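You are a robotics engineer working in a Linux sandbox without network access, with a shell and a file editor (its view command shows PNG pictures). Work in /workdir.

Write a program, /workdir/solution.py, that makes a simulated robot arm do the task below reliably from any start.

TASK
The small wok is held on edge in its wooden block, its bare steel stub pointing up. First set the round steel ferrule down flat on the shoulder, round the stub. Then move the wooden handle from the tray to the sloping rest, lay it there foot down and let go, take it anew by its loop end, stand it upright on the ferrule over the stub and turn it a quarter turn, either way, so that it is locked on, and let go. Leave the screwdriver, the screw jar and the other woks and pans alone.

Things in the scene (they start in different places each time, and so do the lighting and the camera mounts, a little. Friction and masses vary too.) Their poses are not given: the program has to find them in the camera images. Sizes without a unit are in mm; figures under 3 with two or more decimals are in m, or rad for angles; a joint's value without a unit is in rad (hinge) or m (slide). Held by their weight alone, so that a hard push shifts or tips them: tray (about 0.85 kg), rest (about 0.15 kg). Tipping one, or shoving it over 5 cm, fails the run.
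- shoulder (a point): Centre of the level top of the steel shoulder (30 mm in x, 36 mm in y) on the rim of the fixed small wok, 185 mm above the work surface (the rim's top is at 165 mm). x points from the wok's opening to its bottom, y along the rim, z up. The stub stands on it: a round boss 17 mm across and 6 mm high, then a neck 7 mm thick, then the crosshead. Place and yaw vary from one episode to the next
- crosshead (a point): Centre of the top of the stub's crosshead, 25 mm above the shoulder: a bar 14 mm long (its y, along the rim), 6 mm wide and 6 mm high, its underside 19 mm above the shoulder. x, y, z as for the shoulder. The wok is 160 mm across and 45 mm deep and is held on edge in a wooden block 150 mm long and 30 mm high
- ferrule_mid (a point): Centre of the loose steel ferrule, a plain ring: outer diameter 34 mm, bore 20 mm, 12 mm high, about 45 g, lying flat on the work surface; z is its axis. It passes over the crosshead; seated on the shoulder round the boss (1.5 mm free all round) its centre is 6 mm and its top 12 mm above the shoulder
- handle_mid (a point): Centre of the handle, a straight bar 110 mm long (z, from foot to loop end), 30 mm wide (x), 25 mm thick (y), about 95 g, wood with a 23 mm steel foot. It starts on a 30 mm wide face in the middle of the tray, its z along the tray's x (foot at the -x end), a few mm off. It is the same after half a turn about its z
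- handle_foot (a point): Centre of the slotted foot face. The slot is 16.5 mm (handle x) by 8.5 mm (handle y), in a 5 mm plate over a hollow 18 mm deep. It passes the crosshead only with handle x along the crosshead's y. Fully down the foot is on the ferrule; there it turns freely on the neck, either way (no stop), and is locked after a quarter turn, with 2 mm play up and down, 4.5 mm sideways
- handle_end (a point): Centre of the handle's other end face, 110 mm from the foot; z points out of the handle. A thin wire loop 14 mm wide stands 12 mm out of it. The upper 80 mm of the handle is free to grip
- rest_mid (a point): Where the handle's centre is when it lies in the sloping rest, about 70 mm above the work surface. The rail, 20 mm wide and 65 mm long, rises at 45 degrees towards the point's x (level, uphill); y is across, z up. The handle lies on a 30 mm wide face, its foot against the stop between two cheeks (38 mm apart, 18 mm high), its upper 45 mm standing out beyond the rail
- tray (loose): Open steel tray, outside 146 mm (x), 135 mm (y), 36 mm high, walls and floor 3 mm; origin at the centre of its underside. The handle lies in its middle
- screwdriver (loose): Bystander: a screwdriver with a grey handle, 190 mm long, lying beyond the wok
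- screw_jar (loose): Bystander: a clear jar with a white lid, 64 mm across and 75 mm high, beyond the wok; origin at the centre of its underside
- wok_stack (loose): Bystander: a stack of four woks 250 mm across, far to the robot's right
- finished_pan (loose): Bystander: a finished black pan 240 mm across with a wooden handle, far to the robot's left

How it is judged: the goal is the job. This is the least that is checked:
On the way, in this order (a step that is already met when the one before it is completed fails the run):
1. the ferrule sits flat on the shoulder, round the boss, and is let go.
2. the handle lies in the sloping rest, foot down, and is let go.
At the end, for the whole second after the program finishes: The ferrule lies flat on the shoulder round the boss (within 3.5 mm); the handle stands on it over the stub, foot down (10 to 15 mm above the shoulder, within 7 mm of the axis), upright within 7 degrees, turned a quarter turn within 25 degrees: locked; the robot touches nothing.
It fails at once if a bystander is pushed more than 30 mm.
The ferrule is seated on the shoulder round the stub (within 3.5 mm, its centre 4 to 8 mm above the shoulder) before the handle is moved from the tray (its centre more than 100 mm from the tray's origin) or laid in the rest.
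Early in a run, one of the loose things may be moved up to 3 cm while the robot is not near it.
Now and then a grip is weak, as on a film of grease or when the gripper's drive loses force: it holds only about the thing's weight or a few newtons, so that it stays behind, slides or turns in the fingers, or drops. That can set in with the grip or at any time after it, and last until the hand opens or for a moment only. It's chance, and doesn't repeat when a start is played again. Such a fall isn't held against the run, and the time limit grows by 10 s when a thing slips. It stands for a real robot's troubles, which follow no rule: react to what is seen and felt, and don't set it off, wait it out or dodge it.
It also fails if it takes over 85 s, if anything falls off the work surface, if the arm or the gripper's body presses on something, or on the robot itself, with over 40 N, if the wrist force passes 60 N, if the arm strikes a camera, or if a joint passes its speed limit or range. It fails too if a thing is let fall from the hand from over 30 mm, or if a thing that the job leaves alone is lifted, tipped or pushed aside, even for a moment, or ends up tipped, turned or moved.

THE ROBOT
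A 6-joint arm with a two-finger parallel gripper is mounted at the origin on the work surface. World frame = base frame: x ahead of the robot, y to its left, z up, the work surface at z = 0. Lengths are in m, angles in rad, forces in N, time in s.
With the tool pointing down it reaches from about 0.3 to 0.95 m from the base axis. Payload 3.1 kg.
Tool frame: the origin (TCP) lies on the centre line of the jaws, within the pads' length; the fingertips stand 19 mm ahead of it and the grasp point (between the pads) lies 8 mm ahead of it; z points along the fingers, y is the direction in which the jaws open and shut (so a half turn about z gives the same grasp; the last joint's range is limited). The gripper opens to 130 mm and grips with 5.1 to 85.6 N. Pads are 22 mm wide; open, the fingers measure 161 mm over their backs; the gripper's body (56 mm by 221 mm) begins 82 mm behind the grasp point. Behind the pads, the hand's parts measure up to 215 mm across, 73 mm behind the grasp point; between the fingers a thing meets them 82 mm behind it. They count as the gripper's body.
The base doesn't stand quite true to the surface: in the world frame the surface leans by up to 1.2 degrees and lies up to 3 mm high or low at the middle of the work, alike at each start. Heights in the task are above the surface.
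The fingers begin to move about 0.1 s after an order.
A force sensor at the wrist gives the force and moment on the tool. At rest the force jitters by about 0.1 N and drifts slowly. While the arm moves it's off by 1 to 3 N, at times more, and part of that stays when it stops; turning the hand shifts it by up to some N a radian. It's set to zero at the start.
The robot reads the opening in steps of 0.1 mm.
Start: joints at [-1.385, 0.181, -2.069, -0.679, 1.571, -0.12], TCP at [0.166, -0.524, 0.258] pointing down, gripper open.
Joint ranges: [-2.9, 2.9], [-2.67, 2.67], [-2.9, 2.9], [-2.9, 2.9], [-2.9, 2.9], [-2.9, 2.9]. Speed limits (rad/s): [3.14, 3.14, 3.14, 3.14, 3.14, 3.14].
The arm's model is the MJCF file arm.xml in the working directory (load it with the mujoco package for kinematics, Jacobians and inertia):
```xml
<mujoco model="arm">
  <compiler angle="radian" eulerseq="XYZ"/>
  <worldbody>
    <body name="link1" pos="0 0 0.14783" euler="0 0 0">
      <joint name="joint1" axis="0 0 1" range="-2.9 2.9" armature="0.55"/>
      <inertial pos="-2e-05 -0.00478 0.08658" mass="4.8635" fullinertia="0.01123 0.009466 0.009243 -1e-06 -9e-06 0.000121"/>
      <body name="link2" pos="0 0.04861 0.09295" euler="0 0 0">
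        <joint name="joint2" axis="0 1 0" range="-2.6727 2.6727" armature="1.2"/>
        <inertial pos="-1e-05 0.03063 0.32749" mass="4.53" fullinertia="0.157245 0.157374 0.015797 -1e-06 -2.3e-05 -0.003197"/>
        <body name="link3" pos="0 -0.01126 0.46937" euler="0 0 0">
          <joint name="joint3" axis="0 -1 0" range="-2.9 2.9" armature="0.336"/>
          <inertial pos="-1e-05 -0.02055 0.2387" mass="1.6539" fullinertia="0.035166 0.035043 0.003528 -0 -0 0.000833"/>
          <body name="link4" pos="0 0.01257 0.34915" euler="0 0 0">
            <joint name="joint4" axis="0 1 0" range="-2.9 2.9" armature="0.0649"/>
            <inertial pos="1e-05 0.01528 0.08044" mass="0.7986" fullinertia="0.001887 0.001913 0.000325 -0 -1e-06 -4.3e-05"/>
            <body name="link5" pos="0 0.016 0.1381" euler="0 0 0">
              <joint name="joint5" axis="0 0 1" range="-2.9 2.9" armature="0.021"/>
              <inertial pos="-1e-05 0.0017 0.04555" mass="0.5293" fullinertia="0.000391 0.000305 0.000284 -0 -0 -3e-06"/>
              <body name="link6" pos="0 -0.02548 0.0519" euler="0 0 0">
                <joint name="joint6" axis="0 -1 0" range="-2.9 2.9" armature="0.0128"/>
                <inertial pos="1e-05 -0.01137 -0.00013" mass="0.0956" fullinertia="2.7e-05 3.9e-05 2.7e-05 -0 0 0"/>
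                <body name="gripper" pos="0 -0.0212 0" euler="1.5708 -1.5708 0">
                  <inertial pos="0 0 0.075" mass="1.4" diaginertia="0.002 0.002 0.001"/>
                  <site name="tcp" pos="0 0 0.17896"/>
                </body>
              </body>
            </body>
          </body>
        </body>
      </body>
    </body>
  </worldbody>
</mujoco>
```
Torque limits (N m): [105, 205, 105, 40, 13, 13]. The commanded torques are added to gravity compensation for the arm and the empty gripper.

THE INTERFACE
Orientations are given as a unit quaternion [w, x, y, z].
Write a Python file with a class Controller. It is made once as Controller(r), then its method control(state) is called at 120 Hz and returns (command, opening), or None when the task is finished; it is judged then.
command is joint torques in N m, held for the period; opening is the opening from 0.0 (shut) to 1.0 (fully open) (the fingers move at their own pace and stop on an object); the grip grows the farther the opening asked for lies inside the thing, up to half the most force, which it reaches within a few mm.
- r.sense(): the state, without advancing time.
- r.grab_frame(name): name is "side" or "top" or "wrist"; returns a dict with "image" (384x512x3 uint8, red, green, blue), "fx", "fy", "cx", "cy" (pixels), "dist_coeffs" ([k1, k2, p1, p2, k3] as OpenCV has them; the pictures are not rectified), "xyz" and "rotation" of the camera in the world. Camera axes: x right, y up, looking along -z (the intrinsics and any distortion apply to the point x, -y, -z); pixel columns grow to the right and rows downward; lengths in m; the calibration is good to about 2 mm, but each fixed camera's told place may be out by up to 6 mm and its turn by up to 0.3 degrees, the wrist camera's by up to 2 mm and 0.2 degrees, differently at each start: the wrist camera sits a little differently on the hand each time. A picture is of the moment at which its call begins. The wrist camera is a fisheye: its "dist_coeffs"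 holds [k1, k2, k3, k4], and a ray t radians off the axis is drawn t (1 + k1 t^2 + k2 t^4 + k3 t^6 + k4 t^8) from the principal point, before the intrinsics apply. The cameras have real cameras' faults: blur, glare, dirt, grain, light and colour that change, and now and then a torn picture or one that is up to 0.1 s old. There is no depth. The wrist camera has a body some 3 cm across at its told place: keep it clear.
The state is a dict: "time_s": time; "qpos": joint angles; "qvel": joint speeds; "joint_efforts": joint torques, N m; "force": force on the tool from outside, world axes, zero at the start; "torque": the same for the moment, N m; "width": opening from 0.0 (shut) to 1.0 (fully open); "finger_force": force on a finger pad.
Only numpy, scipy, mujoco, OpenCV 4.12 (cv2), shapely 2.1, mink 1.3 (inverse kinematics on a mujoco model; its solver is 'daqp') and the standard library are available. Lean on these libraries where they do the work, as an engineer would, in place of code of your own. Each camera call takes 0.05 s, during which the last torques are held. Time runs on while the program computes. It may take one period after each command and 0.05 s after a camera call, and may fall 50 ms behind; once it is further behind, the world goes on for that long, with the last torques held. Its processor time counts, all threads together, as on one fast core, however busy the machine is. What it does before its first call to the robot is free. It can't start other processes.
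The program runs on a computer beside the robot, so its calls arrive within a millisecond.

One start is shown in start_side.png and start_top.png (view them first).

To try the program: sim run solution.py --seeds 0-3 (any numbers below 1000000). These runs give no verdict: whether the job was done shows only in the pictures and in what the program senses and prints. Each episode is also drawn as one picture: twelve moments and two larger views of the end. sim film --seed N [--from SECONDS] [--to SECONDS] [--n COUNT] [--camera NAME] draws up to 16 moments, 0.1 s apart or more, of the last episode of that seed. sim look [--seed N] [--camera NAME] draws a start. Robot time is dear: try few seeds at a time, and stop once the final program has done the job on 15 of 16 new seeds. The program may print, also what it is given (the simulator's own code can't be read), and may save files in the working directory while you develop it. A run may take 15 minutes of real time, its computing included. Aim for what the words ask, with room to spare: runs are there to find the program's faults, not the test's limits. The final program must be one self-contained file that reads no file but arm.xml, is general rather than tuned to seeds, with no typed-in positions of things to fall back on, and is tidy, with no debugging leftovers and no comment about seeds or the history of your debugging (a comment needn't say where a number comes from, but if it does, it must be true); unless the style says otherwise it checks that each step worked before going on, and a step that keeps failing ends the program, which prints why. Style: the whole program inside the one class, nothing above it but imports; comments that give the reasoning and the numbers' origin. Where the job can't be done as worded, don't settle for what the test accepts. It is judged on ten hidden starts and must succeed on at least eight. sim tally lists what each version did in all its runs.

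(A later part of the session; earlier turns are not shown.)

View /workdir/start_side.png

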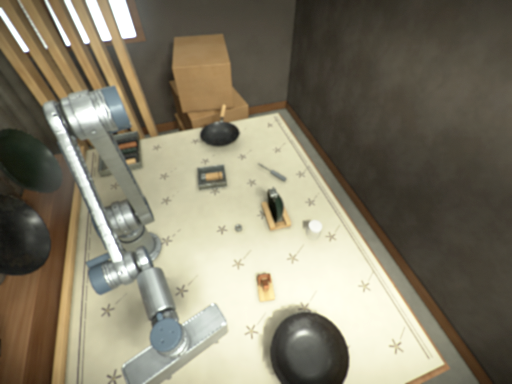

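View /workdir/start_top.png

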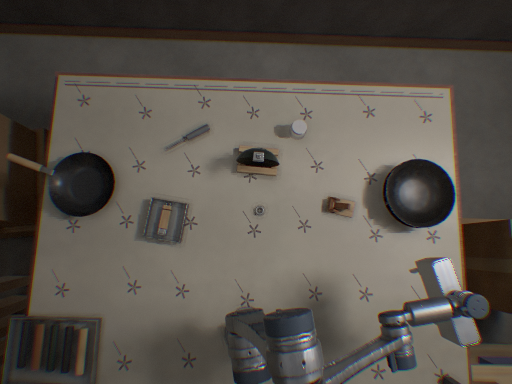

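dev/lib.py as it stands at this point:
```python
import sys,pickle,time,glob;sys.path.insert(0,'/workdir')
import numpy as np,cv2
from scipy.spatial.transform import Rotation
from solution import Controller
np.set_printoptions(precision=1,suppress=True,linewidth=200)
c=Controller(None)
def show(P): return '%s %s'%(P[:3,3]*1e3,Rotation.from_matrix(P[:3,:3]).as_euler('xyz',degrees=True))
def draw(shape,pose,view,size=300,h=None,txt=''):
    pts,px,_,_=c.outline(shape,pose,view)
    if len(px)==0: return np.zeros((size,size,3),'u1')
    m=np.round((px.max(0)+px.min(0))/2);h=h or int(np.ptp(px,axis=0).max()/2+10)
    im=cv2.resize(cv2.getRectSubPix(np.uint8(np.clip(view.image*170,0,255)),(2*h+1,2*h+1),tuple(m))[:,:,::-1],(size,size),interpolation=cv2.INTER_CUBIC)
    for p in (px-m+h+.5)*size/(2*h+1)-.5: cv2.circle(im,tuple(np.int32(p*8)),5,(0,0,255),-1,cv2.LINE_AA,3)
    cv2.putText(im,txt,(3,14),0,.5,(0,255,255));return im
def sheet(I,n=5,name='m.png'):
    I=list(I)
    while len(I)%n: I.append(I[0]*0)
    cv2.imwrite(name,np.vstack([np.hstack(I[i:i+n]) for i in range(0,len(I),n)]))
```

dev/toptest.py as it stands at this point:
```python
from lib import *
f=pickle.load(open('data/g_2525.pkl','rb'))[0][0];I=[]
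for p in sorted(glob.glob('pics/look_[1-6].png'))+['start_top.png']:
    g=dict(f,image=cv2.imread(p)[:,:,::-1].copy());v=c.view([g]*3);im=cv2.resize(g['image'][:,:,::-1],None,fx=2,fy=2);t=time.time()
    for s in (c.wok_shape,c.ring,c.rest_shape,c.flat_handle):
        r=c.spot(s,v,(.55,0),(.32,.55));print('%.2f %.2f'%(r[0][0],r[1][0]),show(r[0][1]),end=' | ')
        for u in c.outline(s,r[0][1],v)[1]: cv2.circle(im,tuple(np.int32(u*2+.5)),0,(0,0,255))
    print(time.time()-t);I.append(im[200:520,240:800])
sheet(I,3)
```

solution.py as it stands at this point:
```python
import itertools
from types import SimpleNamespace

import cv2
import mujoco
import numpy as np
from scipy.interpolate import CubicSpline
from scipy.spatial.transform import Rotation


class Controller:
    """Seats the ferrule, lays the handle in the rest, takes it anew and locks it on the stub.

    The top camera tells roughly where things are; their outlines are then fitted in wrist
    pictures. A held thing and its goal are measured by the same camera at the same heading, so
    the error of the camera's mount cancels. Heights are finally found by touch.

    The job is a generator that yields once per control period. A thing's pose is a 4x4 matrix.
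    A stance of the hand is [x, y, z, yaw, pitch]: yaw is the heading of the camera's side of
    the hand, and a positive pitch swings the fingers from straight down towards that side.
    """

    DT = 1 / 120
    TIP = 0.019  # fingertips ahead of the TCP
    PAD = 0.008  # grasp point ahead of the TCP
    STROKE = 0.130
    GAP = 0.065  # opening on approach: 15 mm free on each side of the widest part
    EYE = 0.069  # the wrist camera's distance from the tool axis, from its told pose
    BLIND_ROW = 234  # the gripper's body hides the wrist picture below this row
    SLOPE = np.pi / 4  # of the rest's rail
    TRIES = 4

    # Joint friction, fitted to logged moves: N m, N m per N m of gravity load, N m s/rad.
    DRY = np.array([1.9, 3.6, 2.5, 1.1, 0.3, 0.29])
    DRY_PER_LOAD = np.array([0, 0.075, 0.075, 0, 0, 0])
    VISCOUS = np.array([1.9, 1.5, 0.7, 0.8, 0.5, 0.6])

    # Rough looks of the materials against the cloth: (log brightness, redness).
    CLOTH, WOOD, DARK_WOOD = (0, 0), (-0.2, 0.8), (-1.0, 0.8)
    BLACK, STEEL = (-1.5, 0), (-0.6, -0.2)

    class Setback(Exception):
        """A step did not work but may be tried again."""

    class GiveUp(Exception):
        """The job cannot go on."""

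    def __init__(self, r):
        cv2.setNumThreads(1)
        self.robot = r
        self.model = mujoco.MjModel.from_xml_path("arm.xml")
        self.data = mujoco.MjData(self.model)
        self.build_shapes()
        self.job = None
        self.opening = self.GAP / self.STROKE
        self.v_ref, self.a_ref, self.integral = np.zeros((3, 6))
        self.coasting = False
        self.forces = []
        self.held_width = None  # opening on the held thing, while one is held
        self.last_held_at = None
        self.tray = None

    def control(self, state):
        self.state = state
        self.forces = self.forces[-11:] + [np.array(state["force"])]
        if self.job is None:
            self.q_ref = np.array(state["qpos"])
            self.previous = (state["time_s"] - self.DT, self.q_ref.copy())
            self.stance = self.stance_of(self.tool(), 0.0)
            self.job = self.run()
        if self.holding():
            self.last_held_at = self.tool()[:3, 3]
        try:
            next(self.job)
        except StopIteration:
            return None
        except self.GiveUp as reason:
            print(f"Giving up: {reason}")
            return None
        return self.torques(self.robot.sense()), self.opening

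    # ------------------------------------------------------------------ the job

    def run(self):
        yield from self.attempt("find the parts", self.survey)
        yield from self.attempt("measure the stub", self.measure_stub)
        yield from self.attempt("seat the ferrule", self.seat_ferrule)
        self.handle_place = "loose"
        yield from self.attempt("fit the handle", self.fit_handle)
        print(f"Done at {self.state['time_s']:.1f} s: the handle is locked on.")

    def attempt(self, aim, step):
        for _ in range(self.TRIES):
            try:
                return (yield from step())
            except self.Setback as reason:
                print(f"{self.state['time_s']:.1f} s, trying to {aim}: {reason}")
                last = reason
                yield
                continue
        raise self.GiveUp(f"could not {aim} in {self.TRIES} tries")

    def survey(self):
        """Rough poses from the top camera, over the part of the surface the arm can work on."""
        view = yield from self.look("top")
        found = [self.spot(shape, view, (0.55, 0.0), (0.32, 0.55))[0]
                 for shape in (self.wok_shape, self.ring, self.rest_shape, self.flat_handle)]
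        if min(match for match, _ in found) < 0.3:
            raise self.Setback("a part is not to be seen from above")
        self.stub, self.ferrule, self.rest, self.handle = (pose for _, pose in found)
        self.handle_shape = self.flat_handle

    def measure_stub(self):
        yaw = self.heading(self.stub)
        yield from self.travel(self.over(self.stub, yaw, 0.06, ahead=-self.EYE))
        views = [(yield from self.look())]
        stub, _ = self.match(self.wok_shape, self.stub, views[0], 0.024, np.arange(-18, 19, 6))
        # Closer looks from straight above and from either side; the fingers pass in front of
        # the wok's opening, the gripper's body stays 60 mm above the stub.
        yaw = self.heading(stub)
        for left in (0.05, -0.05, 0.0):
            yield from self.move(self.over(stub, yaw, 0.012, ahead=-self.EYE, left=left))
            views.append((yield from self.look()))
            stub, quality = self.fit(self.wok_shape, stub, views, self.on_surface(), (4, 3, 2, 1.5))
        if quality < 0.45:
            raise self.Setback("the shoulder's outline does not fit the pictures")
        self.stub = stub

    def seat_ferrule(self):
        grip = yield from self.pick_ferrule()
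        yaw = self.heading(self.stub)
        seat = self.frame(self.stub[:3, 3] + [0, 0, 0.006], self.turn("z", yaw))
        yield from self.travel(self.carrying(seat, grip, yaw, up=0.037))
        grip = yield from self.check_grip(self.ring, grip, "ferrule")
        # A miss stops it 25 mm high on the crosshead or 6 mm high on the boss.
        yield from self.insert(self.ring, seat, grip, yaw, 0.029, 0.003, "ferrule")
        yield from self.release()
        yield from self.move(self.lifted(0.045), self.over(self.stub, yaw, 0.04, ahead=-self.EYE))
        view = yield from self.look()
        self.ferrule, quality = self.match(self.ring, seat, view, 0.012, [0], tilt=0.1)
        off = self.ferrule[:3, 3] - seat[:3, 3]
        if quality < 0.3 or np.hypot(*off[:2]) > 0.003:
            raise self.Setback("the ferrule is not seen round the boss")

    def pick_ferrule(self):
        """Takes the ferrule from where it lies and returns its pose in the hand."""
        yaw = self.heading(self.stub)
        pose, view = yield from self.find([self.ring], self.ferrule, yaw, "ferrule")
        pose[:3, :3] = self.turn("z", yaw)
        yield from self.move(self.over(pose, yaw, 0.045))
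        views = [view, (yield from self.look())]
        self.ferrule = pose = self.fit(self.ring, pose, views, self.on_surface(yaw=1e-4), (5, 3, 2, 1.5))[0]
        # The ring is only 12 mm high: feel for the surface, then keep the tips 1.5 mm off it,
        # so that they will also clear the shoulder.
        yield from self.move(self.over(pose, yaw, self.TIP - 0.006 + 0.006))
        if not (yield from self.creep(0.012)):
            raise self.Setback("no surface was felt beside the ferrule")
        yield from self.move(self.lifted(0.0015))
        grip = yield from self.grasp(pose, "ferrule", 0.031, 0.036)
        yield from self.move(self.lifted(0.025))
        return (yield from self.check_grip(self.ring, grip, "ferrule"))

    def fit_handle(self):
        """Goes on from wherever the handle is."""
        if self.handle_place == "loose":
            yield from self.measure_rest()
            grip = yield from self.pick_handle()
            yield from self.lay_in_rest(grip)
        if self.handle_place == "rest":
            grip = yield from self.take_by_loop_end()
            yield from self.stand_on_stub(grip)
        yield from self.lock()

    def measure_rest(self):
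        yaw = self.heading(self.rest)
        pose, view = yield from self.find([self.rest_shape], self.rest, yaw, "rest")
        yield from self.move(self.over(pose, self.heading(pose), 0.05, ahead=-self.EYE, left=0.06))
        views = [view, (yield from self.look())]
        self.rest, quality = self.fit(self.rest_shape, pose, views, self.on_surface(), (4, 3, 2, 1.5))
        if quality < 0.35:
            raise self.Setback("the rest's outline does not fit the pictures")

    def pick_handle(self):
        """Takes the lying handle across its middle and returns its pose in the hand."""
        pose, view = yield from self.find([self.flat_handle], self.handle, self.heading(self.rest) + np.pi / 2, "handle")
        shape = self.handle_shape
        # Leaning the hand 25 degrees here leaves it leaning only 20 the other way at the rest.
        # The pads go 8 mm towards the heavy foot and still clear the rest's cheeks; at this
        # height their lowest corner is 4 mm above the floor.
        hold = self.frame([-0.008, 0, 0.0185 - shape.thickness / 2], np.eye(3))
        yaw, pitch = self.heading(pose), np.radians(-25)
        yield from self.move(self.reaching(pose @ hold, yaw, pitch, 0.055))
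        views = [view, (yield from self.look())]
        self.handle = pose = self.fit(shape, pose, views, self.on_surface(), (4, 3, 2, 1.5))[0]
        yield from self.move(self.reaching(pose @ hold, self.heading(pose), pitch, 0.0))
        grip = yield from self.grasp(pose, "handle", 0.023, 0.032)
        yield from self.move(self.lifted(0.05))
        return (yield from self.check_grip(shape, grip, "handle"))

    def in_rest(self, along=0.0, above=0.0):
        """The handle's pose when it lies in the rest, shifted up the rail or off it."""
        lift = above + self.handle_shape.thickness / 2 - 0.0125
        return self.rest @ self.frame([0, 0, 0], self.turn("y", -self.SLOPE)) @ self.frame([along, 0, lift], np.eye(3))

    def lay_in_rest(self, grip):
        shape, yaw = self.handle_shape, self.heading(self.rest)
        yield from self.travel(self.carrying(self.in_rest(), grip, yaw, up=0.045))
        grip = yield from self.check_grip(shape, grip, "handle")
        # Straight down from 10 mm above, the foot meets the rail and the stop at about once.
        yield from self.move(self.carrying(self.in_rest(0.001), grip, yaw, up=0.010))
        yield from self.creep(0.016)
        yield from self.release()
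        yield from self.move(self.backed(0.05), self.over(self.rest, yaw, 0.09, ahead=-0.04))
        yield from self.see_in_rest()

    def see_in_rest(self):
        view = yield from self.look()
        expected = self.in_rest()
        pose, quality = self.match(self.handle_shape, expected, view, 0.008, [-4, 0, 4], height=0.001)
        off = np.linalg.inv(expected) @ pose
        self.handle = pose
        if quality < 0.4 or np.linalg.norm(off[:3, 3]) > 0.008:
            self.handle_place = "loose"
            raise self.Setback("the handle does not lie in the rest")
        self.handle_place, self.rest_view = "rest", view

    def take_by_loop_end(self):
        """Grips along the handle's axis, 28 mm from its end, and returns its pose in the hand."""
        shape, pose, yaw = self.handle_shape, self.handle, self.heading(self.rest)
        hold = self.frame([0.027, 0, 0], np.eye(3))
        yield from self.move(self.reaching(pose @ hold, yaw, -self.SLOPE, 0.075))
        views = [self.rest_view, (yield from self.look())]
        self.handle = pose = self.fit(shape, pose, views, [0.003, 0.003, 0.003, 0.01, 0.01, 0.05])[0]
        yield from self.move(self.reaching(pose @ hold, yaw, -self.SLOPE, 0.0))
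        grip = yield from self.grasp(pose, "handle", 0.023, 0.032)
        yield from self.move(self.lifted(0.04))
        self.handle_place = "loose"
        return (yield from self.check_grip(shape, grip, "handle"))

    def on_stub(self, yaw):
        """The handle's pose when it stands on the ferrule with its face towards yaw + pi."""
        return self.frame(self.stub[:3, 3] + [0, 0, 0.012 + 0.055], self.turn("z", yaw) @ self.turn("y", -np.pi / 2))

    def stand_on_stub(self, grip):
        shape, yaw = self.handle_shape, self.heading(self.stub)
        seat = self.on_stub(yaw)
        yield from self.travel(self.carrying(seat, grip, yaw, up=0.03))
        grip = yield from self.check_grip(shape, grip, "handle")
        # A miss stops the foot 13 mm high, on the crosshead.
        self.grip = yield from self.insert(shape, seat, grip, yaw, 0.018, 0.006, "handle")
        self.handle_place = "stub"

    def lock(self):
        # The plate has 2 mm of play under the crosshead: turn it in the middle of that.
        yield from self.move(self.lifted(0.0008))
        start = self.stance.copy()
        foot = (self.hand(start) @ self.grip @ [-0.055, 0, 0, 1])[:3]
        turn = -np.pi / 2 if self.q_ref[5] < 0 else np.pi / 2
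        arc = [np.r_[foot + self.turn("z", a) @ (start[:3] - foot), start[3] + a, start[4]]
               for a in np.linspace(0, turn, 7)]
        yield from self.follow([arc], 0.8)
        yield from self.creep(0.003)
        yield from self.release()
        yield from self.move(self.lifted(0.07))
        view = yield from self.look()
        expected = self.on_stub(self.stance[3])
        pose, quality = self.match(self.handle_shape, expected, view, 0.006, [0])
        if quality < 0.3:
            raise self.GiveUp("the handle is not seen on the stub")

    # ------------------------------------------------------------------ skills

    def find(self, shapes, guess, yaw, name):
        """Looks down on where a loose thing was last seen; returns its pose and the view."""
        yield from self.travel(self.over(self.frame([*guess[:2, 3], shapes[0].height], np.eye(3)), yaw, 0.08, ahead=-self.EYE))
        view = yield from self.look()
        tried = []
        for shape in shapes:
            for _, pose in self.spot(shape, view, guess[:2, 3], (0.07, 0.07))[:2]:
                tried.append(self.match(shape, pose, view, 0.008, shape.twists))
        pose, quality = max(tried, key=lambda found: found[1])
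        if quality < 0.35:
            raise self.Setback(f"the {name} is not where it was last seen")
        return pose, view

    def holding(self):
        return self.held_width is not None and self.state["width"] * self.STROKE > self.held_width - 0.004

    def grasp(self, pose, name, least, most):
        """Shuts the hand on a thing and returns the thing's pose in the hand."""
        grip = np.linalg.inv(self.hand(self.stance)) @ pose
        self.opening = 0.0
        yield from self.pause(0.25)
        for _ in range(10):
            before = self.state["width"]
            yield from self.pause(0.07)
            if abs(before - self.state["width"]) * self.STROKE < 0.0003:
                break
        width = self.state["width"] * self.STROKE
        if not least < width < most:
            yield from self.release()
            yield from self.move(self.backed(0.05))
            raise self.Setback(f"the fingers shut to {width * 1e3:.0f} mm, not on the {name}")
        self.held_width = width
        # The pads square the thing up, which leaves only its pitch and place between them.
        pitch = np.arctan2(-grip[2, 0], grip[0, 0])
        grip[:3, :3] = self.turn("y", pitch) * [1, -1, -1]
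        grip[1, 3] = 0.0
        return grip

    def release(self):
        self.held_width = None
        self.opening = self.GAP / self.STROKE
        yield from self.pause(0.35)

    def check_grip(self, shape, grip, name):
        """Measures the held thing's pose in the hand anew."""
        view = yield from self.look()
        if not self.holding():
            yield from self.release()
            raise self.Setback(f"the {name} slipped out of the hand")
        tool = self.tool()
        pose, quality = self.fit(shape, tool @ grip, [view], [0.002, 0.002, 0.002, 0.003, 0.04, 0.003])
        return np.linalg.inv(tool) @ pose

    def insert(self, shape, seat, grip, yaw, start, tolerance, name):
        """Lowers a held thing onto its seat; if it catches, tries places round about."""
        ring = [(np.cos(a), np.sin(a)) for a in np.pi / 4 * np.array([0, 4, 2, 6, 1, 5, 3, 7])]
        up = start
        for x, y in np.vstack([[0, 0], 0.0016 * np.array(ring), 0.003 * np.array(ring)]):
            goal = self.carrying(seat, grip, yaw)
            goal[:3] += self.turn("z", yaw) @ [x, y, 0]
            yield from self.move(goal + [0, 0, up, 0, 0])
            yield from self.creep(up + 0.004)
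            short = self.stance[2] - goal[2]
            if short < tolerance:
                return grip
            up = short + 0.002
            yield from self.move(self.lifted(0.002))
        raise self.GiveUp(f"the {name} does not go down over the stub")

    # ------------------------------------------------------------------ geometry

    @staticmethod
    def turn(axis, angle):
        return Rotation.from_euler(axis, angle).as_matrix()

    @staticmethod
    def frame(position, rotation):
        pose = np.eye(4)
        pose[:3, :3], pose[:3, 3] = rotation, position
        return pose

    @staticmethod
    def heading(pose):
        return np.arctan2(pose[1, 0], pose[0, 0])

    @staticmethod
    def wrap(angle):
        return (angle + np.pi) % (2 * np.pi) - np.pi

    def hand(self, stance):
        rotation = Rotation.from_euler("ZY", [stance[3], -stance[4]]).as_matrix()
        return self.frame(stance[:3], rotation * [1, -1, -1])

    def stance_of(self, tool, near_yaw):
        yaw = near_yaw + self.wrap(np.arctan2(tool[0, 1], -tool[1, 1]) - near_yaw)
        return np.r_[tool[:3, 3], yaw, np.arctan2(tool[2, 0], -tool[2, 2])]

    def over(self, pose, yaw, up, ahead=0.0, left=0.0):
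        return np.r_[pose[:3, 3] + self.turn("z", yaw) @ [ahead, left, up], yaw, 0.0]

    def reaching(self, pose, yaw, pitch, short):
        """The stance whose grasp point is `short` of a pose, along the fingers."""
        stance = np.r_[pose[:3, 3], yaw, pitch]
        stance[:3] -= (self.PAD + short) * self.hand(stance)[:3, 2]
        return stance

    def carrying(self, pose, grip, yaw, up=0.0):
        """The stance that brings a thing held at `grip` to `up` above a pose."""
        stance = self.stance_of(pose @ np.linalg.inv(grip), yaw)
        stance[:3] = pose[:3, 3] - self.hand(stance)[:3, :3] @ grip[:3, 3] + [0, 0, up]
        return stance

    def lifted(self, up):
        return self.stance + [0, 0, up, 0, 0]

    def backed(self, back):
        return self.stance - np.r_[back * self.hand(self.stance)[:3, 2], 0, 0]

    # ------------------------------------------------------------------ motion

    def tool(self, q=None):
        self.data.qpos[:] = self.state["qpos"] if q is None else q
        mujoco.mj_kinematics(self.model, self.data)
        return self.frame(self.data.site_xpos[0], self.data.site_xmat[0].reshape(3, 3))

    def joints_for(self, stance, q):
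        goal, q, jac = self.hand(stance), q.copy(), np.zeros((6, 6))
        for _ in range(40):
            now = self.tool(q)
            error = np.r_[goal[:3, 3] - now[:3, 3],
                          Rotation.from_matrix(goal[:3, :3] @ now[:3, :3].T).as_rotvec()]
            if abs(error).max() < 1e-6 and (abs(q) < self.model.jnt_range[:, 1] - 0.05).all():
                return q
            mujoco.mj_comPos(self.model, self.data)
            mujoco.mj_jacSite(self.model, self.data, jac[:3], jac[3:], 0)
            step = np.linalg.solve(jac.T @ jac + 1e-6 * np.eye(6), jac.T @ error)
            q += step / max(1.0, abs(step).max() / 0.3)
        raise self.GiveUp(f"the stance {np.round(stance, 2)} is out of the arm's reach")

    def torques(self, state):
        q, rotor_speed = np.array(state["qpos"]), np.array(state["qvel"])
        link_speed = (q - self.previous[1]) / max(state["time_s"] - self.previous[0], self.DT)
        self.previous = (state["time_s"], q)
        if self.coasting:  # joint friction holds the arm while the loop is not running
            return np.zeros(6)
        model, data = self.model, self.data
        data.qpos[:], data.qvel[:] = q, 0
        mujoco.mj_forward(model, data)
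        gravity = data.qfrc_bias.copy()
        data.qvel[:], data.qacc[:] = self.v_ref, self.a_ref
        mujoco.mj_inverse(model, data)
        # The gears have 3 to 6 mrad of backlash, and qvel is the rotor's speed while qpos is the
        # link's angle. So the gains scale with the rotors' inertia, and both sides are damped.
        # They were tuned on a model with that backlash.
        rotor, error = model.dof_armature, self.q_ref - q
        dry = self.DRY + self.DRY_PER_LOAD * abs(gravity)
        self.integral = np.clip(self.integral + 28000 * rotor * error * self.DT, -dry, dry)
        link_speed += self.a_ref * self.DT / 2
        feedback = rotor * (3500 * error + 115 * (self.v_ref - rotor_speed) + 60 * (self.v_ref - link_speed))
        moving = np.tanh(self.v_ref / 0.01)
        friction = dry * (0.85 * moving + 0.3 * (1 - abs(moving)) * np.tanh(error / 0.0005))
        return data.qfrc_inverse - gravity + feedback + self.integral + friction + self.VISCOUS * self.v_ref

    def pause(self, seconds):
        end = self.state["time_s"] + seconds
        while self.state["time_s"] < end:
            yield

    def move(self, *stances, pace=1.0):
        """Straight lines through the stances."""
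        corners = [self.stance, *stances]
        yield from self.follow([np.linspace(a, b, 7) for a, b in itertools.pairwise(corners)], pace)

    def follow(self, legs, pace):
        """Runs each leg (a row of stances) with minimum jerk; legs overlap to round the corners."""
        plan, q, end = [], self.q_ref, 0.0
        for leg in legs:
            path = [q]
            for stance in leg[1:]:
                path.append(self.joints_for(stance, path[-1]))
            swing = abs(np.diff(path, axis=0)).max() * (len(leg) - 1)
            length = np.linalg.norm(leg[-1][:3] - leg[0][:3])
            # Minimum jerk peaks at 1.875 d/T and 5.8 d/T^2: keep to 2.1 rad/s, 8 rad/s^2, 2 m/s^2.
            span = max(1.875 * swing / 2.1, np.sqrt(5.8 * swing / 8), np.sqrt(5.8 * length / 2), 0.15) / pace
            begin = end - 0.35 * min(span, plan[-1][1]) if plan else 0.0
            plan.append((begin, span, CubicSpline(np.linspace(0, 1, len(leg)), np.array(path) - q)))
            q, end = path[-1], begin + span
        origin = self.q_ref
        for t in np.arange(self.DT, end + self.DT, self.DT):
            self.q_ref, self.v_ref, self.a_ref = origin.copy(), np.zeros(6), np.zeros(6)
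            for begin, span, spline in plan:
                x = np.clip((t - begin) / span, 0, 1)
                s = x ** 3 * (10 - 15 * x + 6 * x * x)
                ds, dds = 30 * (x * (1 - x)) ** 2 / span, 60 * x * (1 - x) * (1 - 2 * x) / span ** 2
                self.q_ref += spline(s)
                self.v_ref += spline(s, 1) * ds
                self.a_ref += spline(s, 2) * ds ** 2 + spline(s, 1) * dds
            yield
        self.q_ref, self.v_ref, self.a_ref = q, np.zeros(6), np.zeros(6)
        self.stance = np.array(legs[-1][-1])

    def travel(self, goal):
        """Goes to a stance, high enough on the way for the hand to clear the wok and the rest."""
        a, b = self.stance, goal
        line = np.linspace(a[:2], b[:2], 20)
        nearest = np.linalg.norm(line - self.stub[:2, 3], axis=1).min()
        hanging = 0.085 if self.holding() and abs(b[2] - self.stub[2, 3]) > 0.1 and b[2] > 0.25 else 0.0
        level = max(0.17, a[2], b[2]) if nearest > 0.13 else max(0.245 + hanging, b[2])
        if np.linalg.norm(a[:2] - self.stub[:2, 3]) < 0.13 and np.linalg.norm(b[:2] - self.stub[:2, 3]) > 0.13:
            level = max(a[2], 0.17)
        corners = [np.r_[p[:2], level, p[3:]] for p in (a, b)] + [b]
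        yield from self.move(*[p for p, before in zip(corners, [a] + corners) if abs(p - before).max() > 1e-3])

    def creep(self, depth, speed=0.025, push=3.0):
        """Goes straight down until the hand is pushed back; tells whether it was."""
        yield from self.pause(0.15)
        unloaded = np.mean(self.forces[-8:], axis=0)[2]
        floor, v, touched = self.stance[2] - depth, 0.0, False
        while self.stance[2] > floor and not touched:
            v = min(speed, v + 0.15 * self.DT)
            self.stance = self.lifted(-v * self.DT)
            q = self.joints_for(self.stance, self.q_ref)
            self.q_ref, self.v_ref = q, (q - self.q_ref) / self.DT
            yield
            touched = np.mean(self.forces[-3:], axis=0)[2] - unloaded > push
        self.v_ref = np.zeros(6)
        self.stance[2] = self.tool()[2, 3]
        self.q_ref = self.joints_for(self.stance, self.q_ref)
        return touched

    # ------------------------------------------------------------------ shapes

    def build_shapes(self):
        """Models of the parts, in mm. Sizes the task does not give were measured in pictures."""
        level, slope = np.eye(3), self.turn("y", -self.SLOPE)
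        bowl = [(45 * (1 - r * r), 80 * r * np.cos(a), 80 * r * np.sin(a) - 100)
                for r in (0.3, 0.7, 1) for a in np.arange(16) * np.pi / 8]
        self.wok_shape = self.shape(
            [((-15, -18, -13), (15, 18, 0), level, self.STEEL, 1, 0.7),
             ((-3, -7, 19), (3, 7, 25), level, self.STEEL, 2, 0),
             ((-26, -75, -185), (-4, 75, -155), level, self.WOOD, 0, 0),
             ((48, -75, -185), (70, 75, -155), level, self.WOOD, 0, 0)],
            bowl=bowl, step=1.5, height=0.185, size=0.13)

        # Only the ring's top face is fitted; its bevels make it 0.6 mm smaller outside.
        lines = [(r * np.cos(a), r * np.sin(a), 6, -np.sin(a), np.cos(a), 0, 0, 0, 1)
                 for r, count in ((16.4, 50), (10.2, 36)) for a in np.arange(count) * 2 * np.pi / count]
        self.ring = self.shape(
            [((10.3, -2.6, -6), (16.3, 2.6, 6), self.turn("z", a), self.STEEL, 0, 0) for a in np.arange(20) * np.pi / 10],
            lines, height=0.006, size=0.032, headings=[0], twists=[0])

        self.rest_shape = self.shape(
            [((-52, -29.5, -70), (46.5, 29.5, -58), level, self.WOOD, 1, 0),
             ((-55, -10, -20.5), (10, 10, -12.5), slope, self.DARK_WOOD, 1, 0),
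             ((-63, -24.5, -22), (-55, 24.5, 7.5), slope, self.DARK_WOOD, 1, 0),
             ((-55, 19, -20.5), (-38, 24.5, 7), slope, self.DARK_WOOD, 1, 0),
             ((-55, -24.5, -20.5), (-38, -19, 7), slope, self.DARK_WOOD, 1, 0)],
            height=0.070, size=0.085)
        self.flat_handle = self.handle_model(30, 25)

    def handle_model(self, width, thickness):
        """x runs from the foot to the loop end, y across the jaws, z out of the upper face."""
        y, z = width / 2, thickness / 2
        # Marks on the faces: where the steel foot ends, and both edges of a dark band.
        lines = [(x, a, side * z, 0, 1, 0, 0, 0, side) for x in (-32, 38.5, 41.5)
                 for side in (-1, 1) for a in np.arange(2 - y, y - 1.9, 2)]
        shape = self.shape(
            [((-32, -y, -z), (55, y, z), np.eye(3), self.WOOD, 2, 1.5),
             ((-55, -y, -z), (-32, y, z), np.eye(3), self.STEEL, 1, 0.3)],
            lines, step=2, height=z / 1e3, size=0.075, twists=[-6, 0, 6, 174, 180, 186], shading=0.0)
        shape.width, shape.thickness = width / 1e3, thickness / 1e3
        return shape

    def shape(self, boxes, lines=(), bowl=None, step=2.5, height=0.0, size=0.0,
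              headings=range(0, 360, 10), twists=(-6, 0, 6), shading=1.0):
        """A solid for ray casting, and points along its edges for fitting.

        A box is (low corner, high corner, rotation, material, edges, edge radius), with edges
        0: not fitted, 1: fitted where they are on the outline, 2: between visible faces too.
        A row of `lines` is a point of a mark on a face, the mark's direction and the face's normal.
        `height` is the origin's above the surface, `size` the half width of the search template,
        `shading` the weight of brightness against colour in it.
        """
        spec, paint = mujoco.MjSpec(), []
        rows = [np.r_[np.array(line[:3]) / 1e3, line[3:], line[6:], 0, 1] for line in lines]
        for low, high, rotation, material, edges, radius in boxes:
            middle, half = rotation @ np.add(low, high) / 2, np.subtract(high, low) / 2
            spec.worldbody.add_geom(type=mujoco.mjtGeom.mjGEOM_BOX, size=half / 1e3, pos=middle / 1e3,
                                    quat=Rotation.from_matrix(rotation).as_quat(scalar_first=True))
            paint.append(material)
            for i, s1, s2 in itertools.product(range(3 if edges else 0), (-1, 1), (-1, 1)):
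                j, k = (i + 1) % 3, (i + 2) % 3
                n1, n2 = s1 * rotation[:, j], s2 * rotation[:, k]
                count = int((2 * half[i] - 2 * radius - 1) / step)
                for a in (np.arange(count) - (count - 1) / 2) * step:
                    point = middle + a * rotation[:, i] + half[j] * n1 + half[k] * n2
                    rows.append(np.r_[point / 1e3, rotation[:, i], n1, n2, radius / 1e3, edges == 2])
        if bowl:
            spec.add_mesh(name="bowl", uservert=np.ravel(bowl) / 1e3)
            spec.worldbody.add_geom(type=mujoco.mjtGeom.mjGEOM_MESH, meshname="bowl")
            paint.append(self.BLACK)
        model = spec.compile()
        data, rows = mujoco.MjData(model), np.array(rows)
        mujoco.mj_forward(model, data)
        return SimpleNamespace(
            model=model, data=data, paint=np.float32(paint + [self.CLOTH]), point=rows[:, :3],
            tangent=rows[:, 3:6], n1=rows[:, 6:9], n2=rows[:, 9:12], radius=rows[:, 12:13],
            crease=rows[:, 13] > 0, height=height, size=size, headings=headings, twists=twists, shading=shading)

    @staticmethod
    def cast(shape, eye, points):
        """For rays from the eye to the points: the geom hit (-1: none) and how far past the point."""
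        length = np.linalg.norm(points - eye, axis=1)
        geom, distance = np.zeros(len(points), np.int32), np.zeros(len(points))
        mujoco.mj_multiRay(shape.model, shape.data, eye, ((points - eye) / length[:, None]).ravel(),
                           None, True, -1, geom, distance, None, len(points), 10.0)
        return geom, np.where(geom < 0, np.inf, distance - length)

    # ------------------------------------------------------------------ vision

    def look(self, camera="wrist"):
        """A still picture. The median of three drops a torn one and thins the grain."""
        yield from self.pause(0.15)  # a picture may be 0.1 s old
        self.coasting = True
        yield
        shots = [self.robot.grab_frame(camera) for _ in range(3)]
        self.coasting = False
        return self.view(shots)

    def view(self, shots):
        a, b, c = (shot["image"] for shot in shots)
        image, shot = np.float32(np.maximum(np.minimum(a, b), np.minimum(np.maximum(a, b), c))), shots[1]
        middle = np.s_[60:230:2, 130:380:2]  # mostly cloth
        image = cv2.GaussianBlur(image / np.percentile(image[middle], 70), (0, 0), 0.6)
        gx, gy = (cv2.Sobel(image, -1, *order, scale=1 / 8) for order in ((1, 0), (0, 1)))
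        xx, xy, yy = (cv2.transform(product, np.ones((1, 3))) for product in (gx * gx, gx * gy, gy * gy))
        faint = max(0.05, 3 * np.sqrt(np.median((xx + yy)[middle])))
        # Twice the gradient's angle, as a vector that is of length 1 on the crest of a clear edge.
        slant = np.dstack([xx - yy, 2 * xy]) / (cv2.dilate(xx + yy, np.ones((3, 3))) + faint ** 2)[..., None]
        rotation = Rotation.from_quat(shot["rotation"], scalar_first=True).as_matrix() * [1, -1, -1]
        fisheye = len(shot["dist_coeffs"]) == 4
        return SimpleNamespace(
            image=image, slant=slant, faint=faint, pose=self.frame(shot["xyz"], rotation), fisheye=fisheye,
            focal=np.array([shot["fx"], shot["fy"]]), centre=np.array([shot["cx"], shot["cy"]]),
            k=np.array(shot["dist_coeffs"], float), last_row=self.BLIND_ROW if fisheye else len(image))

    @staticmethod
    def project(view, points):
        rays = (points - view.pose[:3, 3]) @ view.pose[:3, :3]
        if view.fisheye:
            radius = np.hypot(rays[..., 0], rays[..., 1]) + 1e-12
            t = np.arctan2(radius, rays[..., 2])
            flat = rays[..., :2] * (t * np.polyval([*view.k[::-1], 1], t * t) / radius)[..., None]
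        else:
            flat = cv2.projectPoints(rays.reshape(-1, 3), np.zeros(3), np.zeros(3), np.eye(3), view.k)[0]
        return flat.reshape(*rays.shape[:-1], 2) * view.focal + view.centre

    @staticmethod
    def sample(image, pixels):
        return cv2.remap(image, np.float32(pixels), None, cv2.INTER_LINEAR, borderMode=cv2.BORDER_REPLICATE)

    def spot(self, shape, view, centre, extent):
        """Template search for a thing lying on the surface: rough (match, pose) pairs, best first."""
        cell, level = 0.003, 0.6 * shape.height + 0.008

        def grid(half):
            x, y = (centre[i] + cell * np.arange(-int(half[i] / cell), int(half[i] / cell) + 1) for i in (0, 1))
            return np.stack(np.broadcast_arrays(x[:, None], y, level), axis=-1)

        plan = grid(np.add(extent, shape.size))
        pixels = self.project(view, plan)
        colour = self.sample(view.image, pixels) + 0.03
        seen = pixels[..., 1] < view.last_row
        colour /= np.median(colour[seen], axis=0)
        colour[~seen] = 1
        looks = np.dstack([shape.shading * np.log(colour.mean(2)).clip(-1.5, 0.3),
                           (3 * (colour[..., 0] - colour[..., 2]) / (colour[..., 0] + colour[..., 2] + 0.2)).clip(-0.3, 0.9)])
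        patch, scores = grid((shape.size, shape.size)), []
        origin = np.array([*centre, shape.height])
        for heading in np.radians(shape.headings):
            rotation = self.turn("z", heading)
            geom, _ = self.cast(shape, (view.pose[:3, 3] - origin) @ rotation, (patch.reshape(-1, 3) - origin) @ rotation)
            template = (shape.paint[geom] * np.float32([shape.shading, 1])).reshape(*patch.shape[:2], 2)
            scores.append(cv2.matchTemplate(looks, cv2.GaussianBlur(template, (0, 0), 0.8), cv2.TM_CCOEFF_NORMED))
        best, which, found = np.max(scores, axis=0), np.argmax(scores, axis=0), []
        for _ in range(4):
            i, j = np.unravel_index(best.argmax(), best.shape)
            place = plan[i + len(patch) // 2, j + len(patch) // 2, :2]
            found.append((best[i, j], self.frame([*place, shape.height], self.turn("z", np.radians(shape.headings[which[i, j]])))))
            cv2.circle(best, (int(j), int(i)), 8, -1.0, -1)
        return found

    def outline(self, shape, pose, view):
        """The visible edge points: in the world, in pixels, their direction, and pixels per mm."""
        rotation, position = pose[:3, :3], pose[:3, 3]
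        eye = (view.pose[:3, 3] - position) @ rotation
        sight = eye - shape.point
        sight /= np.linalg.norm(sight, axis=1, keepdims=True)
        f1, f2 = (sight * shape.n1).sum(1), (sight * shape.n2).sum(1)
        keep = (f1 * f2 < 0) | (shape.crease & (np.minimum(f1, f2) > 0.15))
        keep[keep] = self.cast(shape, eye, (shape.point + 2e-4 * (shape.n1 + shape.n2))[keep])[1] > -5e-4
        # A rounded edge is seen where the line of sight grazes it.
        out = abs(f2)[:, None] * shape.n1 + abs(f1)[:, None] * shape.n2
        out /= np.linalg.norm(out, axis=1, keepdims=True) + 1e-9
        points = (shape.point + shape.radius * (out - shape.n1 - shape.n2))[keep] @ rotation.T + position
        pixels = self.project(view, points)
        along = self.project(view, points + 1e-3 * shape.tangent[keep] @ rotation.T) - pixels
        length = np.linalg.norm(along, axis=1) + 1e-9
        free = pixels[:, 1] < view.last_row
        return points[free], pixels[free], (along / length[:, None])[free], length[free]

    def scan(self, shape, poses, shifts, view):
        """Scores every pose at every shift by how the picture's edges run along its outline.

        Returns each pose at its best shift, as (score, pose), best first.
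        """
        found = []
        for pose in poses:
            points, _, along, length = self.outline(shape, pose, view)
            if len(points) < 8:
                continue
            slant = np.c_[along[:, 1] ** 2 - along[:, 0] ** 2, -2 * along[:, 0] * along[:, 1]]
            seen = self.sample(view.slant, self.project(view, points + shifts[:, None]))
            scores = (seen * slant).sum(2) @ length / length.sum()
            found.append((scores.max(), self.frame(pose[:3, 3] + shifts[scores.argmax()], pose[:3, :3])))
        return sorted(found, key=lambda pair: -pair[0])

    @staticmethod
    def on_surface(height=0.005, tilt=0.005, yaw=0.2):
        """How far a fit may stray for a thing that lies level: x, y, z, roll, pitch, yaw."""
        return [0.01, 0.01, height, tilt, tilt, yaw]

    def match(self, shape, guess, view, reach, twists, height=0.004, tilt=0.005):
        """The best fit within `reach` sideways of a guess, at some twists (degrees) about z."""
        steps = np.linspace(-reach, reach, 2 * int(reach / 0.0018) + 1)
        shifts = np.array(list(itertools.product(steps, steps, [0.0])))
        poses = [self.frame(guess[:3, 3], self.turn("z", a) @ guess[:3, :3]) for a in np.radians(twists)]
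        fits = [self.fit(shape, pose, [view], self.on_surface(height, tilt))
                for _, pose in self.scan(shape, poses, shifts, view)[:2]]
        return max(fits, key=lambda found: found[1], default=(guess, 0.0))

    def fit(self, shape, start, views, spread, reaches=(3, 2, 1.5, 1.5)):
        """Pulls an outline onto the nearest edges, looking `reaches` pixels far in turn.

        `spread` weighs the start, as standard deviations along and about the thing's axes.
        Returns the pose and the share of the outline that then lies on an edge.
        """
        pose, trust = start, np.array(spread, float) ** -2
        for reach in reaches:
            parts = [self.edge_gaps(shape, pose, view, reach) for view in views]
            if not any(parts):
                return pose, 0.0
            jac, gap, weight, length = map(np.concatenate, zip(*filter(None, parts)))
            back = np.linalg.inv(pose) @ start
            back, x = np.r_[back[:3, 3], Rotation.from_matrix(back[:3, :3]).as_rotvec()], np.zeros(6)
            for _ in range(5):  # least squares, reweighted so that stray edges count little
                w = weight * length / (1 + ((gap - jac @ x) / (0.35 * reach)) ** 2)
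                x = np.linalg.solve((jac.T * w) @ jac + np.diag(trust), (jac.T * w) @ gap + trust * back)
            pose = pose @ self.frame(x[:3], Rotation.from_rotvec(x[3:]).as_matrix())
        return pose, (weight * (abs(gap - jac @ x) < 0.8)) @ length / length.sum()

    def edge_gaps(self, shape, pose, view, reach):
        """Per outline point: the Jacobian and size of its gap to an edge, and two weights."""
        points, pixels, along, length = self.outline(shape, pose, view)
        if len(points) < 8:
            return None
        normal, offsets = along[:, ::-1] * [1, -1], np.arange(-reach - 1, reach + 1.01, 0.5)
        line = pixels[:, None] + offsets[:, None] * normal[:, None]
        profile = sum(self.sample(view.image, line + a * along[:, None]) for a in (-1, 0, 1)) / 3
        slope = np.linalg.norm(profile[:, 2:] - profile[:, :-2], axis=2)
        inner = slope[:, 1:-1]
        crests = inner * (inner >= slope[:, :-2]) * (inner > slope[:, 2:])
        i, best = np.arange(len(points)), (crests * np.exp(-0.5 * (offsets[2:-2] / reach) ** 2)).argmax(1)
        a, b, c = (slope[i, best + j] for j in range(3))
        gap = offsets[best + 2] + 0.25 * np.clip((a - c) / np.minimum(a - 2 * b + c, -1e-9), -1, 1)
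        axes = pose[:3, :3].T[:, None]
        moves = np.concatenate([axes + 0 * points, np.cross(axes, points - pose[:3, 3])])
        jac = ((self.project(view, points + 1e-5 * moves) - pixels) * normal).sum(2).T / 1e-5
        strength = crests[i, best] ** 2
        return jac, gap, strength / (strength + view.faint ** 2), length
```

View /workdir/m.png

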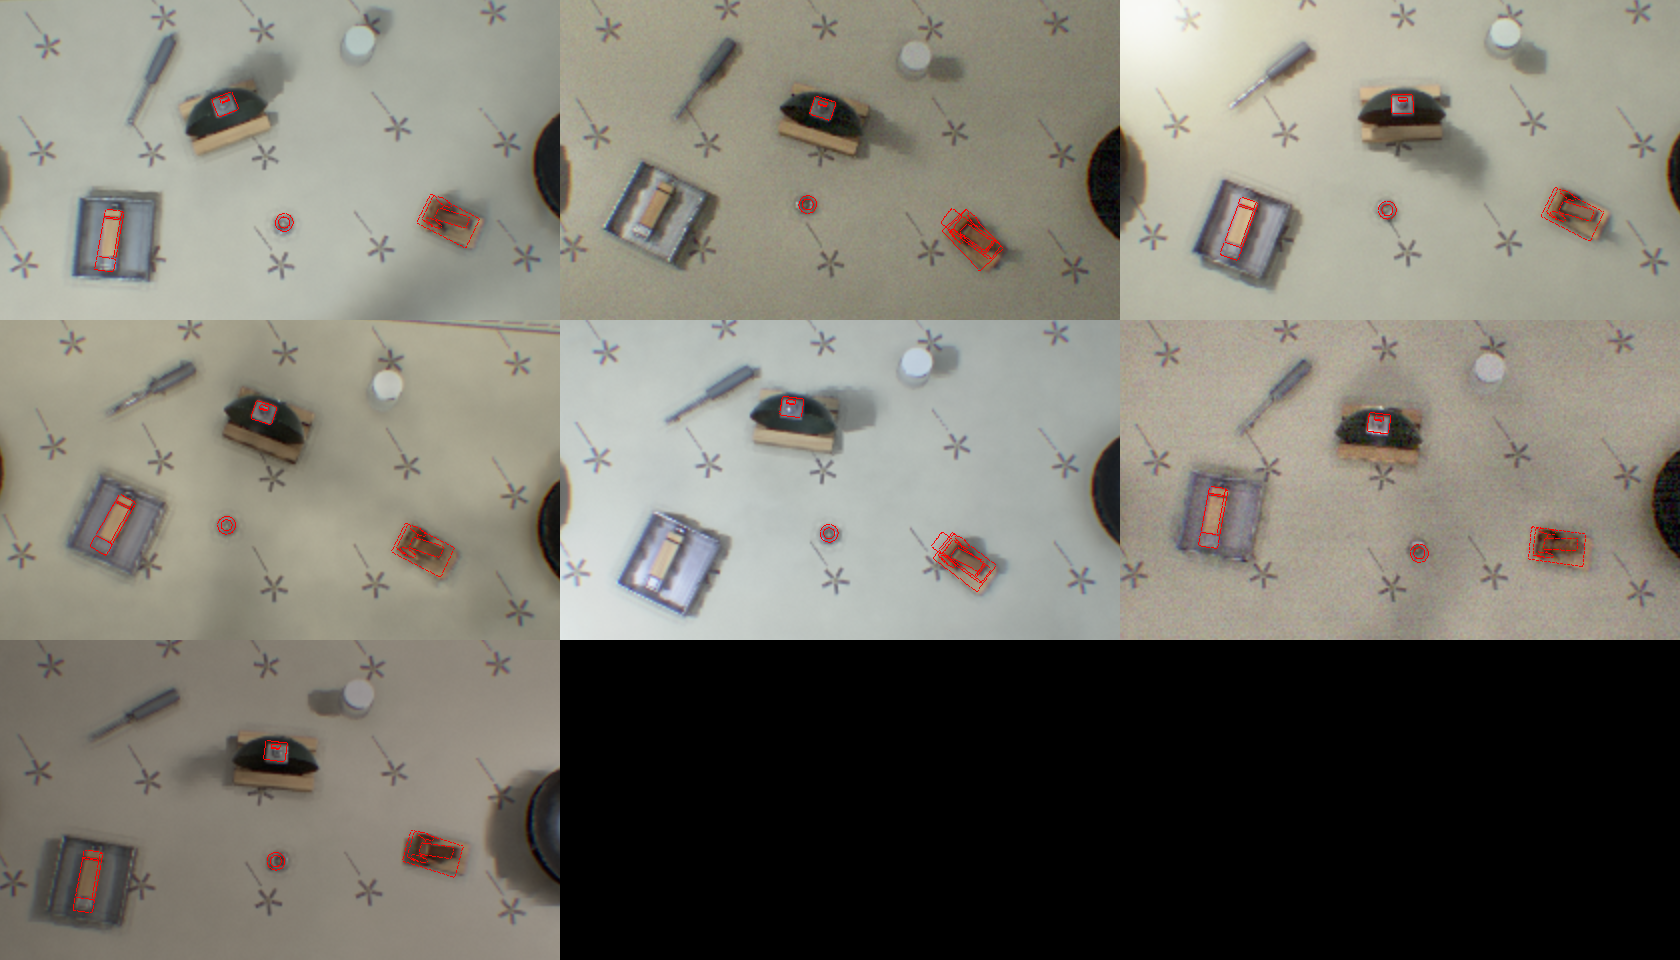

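```bash
cd /workdir; python - <<'E'
s=open('solution.py').read()
a=s.index("        found = [self.spot(shape, view, (0.55");b=s.index("    def measure_stub")
s=s[:a]+'''        found = []
        for shape in (self.wok_shape, self.tray_shape, self.rest_shape, self.ring):
            match, pose = self.spot(shape, view, (0.55, 0.0), (0.3, 0.5), [(p, 0.09) for p in found])[0]
            if match < 0.3:
                raise self.Setback("a part is not to be seen from above")
            found.append(pose)
        self.stub, self.tray, self.rest, self.ferrule = found
        self.handle, self.handle_shape = self.tray, self.flat_handle

'''+s[b:]
s=s.replace('''        self.flat_handle = self.handle_model(30, 25)
''','''        walls = [((-73, -67.5, -15), (73, 67.5, -12), self.SHEEN), ((-32, -15, -12), (55, 15, 13), self.WOOD),
                 ((-73, -67.5, -12), (-70, 67.5, 21), self.STEEL), ((70, -67.5, -12), (73, 67.5, 21), self.STEEL),
                 ((-73, -67.5, -12), (73, -64.5, 21), self.STEEL), ((-73, 64.5, -12), (73, 67.5, 21), self.STEEL)]
        self.tray_shape = self.shape([(low, high, level, material, 1, 0) for low, high, material in walls],
                                     height=0.015, size=0.11, shading=0.4)
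        self.flat_handle = self.handle_model(30, 25)
''')
s=s.replace("BLACK, STEEL = (-1.5, 0), (-0.6, -0.2)","BLACK, STEEL, SHEEN = (-1.5, 0), (-0.6, -0.2), (-0.3, -0.3)")
s=s.replace("def spot(self, shape, view, centre, extent):","def spot(self, shape, view, centre, extent, taken=()):")
s=s.replace('''        for _ in range(4):
            i, j = np.unravel_index(best.argmax(), best.shape)
            place = plan[i + len(patch) // 2, j + len(patch) // 2, :2]
            found.append((best[i, j], self.frame([*place, shape.height], self.turn("z", np.radians(shape.headings[which[i, j]])))))
''','''        places = plan[len(patch) // 2:, len(patch) // 2:, :2][:best.shape[0], :best.shape[1]]
        for pose, radius in taken:
            best[np.linalg.norm(places - pose[:2, 3], axis=2) < radius] = -1
        for _ in range(4):
            i, j = np.unravel_index(best.argmax(), best.shape)
            rotation = self.turn("z", np.radians(shape.headings[which[i, j]]))
            found.append((best[i, j], self.frame([*places[i, j], shape.height], rotation)))
''')
open('solution.py','w').write(s)
s=open('dev/toptest.py').read()
s=s.replace("for s in (c.wok_shape,c.ring,c.rest_shape,c.flat_handle):","F=[]\n    for s in (c.wok_shape,c.tray_shape,c.rest_shape,c.ring):").replace("(.32,.55));","(.3,.5),F);F.append((r[0][1],.09));")
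open('dev/toptest.py','w').write(s)
E
OMP_NUM_THREADS=1 python dev/toptest.py
cat > dev/wrap_tail.py <<'E'

import pickle as _pk
_Base=Controller
class Controller(_Base):
    def __init__(s,r):
        super().__init__(r);s._f=None;s._log=[];s._n=0;s._depth=0
        np.set_printoptions(precision=1,suppress=True,linewidth=200)
    def _put(s,*a):
        _pk.dump(a,s._f);s._f.flush()
    def _name(s,shape): return [k for k,v in vars(s).items() if v is shape and k!='handle_shape'][0]
    def view(s,shots):
        if s._f is None:
            n='data/r%04d.pk'%(int(abs(shots[0]['xyz'][0]*7e5+shots[0]['xyz'][1]*3e5))%10000);s._f=open(n,'wb');print(n)
        v=super().view(shots);v.id=s._n;s._n+=1;a,b,c=(x['image'] for x in shots)
        s._put('view',v.id,s.state['time_s'],dict(shots[1],image=np.maximum(np.minimum(a,b),np.minimum(np.maximum(a,b),c))),s.tool(),s.state['width']);s._put('log',s._log);s._log=[]
        return v
    def _rec(s,kind,shape,views,r):
        import sys
        if s._depth==0: s._put('fit',sys._getframe(2).f_code.co_name,s._name(shape),[v.id for v in views],r[0],r[1],s.state['time_s'])
    def fit(s,shape,start,views,*a,**k):
        r=super().fit(shape,start,views,*a,**k);s._rec('fit',shape,views,r);return r
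    def match(s,shape,guess,view,*a,**k):
        s._depth+=1;r=super().match(shape,guess,view,*a,**k);s._depth-=1;s._rec('match',shape,[view],r);return r
    def creep(s,*a,**k):
        z=s.stance[2];r=yield from super().creep(*a,**k);s._put('note',s.state['time_s'],'creep %s went %.1f at %s'%(r,(z-s.stance[2])*1e3,s.tool()[:3,3]*1e3));return r
    def grasp(s,*a,**k):
        g=yield from super().grasp(*a,**k);s._put('note',s.state['time_s'],'grasp w %.1f ff %.1f grip %s pitch %.1f'%(s.held_width*1e3,s.state['finger_force'],g[:3,3]*1e3,np.degrees(np.arctan2(-g[2,0],g[0,0]))));return g
    def control(s,st):
        try: o=super().control(st)
        except Exception:
            import traceback;traceback.print_exc();print(traceback.format_exc());o=None
        if o is None: s._put('log',s._log);return None
        s._log.append(np.r_[st['time_s'],st['qpos'],st['qvel'],s.q_ref,s.v_ref,s.a_ref,o[0],st['force'],st['torque'],st['width'],st['finger_force']]);return o
E
cat > dev/go.sh <<'E'
cd /workdir; cat solution.py dev/wrap_tail.py > dev/wrapped.py; sim run dev/wrapped.py --seeds $1
E
cat > dev/rep.py <<'E'
from lib import *
def load(n):
    R=[];f=open(n if '/' in n else 'data/r%s.pk'%n,'rb')
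    while True:
        try: R.append(pickle.load(f))
        except EOFError: return R
def views(R):
    V={}
    for r in R:
        if r[0]=='view': v=V[r[1]]=c.view([r[3]]*3);v.tool=r[4];v.t=r[2];v.width=r[5];v.raw=r[3]['image']
    return V
if __name__=='__main__':
    R=load(sys.argv[1]);V=views(R);I=[];t0=float(sys.argv[2]) if len(sys.argv)>2 else 0
    for r in R:
        if r[0]=='note': print('%.1f'%r[1],r[2])
        if r[0]=='fit':
            v=V[r[3][-1]];G=np.linalg.inv(v.tool)@r[4]
            print('%.1f'%r[6],r[1],r[2],r[3],'q %.2f'%r[5],show(r[4]),'| hand %s pitch %.1f'%(G[:3,3]*1e3,np.degrees(np.arctan2(-G[2,0],G[0,0]))) if 'grip' in r[1] or 'held' in r[1] else '')
            if r[6]>=t0: I.append(draw(getattr(c,r[2]),r[4],v,size=260,txt='%.1f %s %.2f'%(r[6],r[1],r[5])))
    sheet(I[:36],6);pickle.dump((0,[x for r in R if r[0]=='log' for x in r[1]]),open('data/log.pkl','wb'))
E
bash dev/go.sh 1
```

```text
0.80 0.70 [607.  84. 185.] [ 0.  0. 20.] | 0.77 0.69 [406. 306.  15.] [  0.   0. -10.] | 0.84 0.74 [ 415. -318.   70.] [   0.    0. -120.] | 0.77 0.52 [424. -12.   6.] [0. 0. 0.] | 1.1842758655548096
0.86 0.74 [598.  21. 185.] [  0.   0. -20.] | 0.58 0.52 [457. 336.  15.] [  0.   0. -30.] | 0.85 0.72 [ 382. -249.   70.] [   0.    0. -140.] | 0.73 0.47 [460.  54.   6.] [0. 0. 0.] | 1.2441813945770264
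0.76 0.67 [604. -12. 185.] [0. 0. 0.] | 0.59 0.50 [424. 291.  15.] [  0.   0. -20.] | 0.83 0.70 [ 427. -327.   70.] [   0.    0. -120.] | 0.79 0.49 [448.  18.   6.] [0. 0. 0.] | 1.2799057960510254
0.81 0.73 [625.  18. 185.] [  0.   0. -20.] | 0.86 0.74 [469. 303.  15.] [  0.   0. -30.] | 0.88 0.77 [ 400. -270.   70.] [   0.    0. -120.] | 0.76 0.53 [460.  93.   6.] [0. 0. 0.] | 1.1630234718322754
0.79 0.71 [637.  72. 185.] [  0.   0. -10.] | 0.57 0.53 [403. 318.  15.] [  0.   0. -20.] | 0.83 0.72 [ 379. -234.   70.] [   0.    0. -130.] | 0.76 0.51 [442.  15.   6.] [0. 0. 0.] | 1.212996482849121
0.84 0.68 [607.  27. 185.] [  0.   0. -10.] | 0.81 0.71 [487. 336.  15.] [  0.   0. -10.] | 0.86 0.77 [ 406. -297.   70.] [   0.    0. -100.] | 0.56 0.54 [403. -39.   6.] [0. 0. 0.] | 1.1470839977264404
0.83 0.69 [592.   0. 185.] [  0.   0. -10.] | 0.79 0.68 [403. 348.  15.] [  0.   0. -10.] | 0.85 0.76 [ 430. -291.   70.] [   0.    0. -110.] | 0.76 0.52 [427.   3.   6.] [0. 0. 0.] | 1.076216459274292
seed 1: ran (38.5 s, 1.23 s of it while the program computed)
  peaks (forces smoothed over 0.04 s; joint_speed as a share of its limit): {'wrist_N': 7.0, 'joint_speed': 0.68}
  printed:
    data/r7151.pk
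    Done at 37.0 s: the handle is locked on.
seed 1 drawn, picture: /workdir/pics/film_4_1.png
1 run
```

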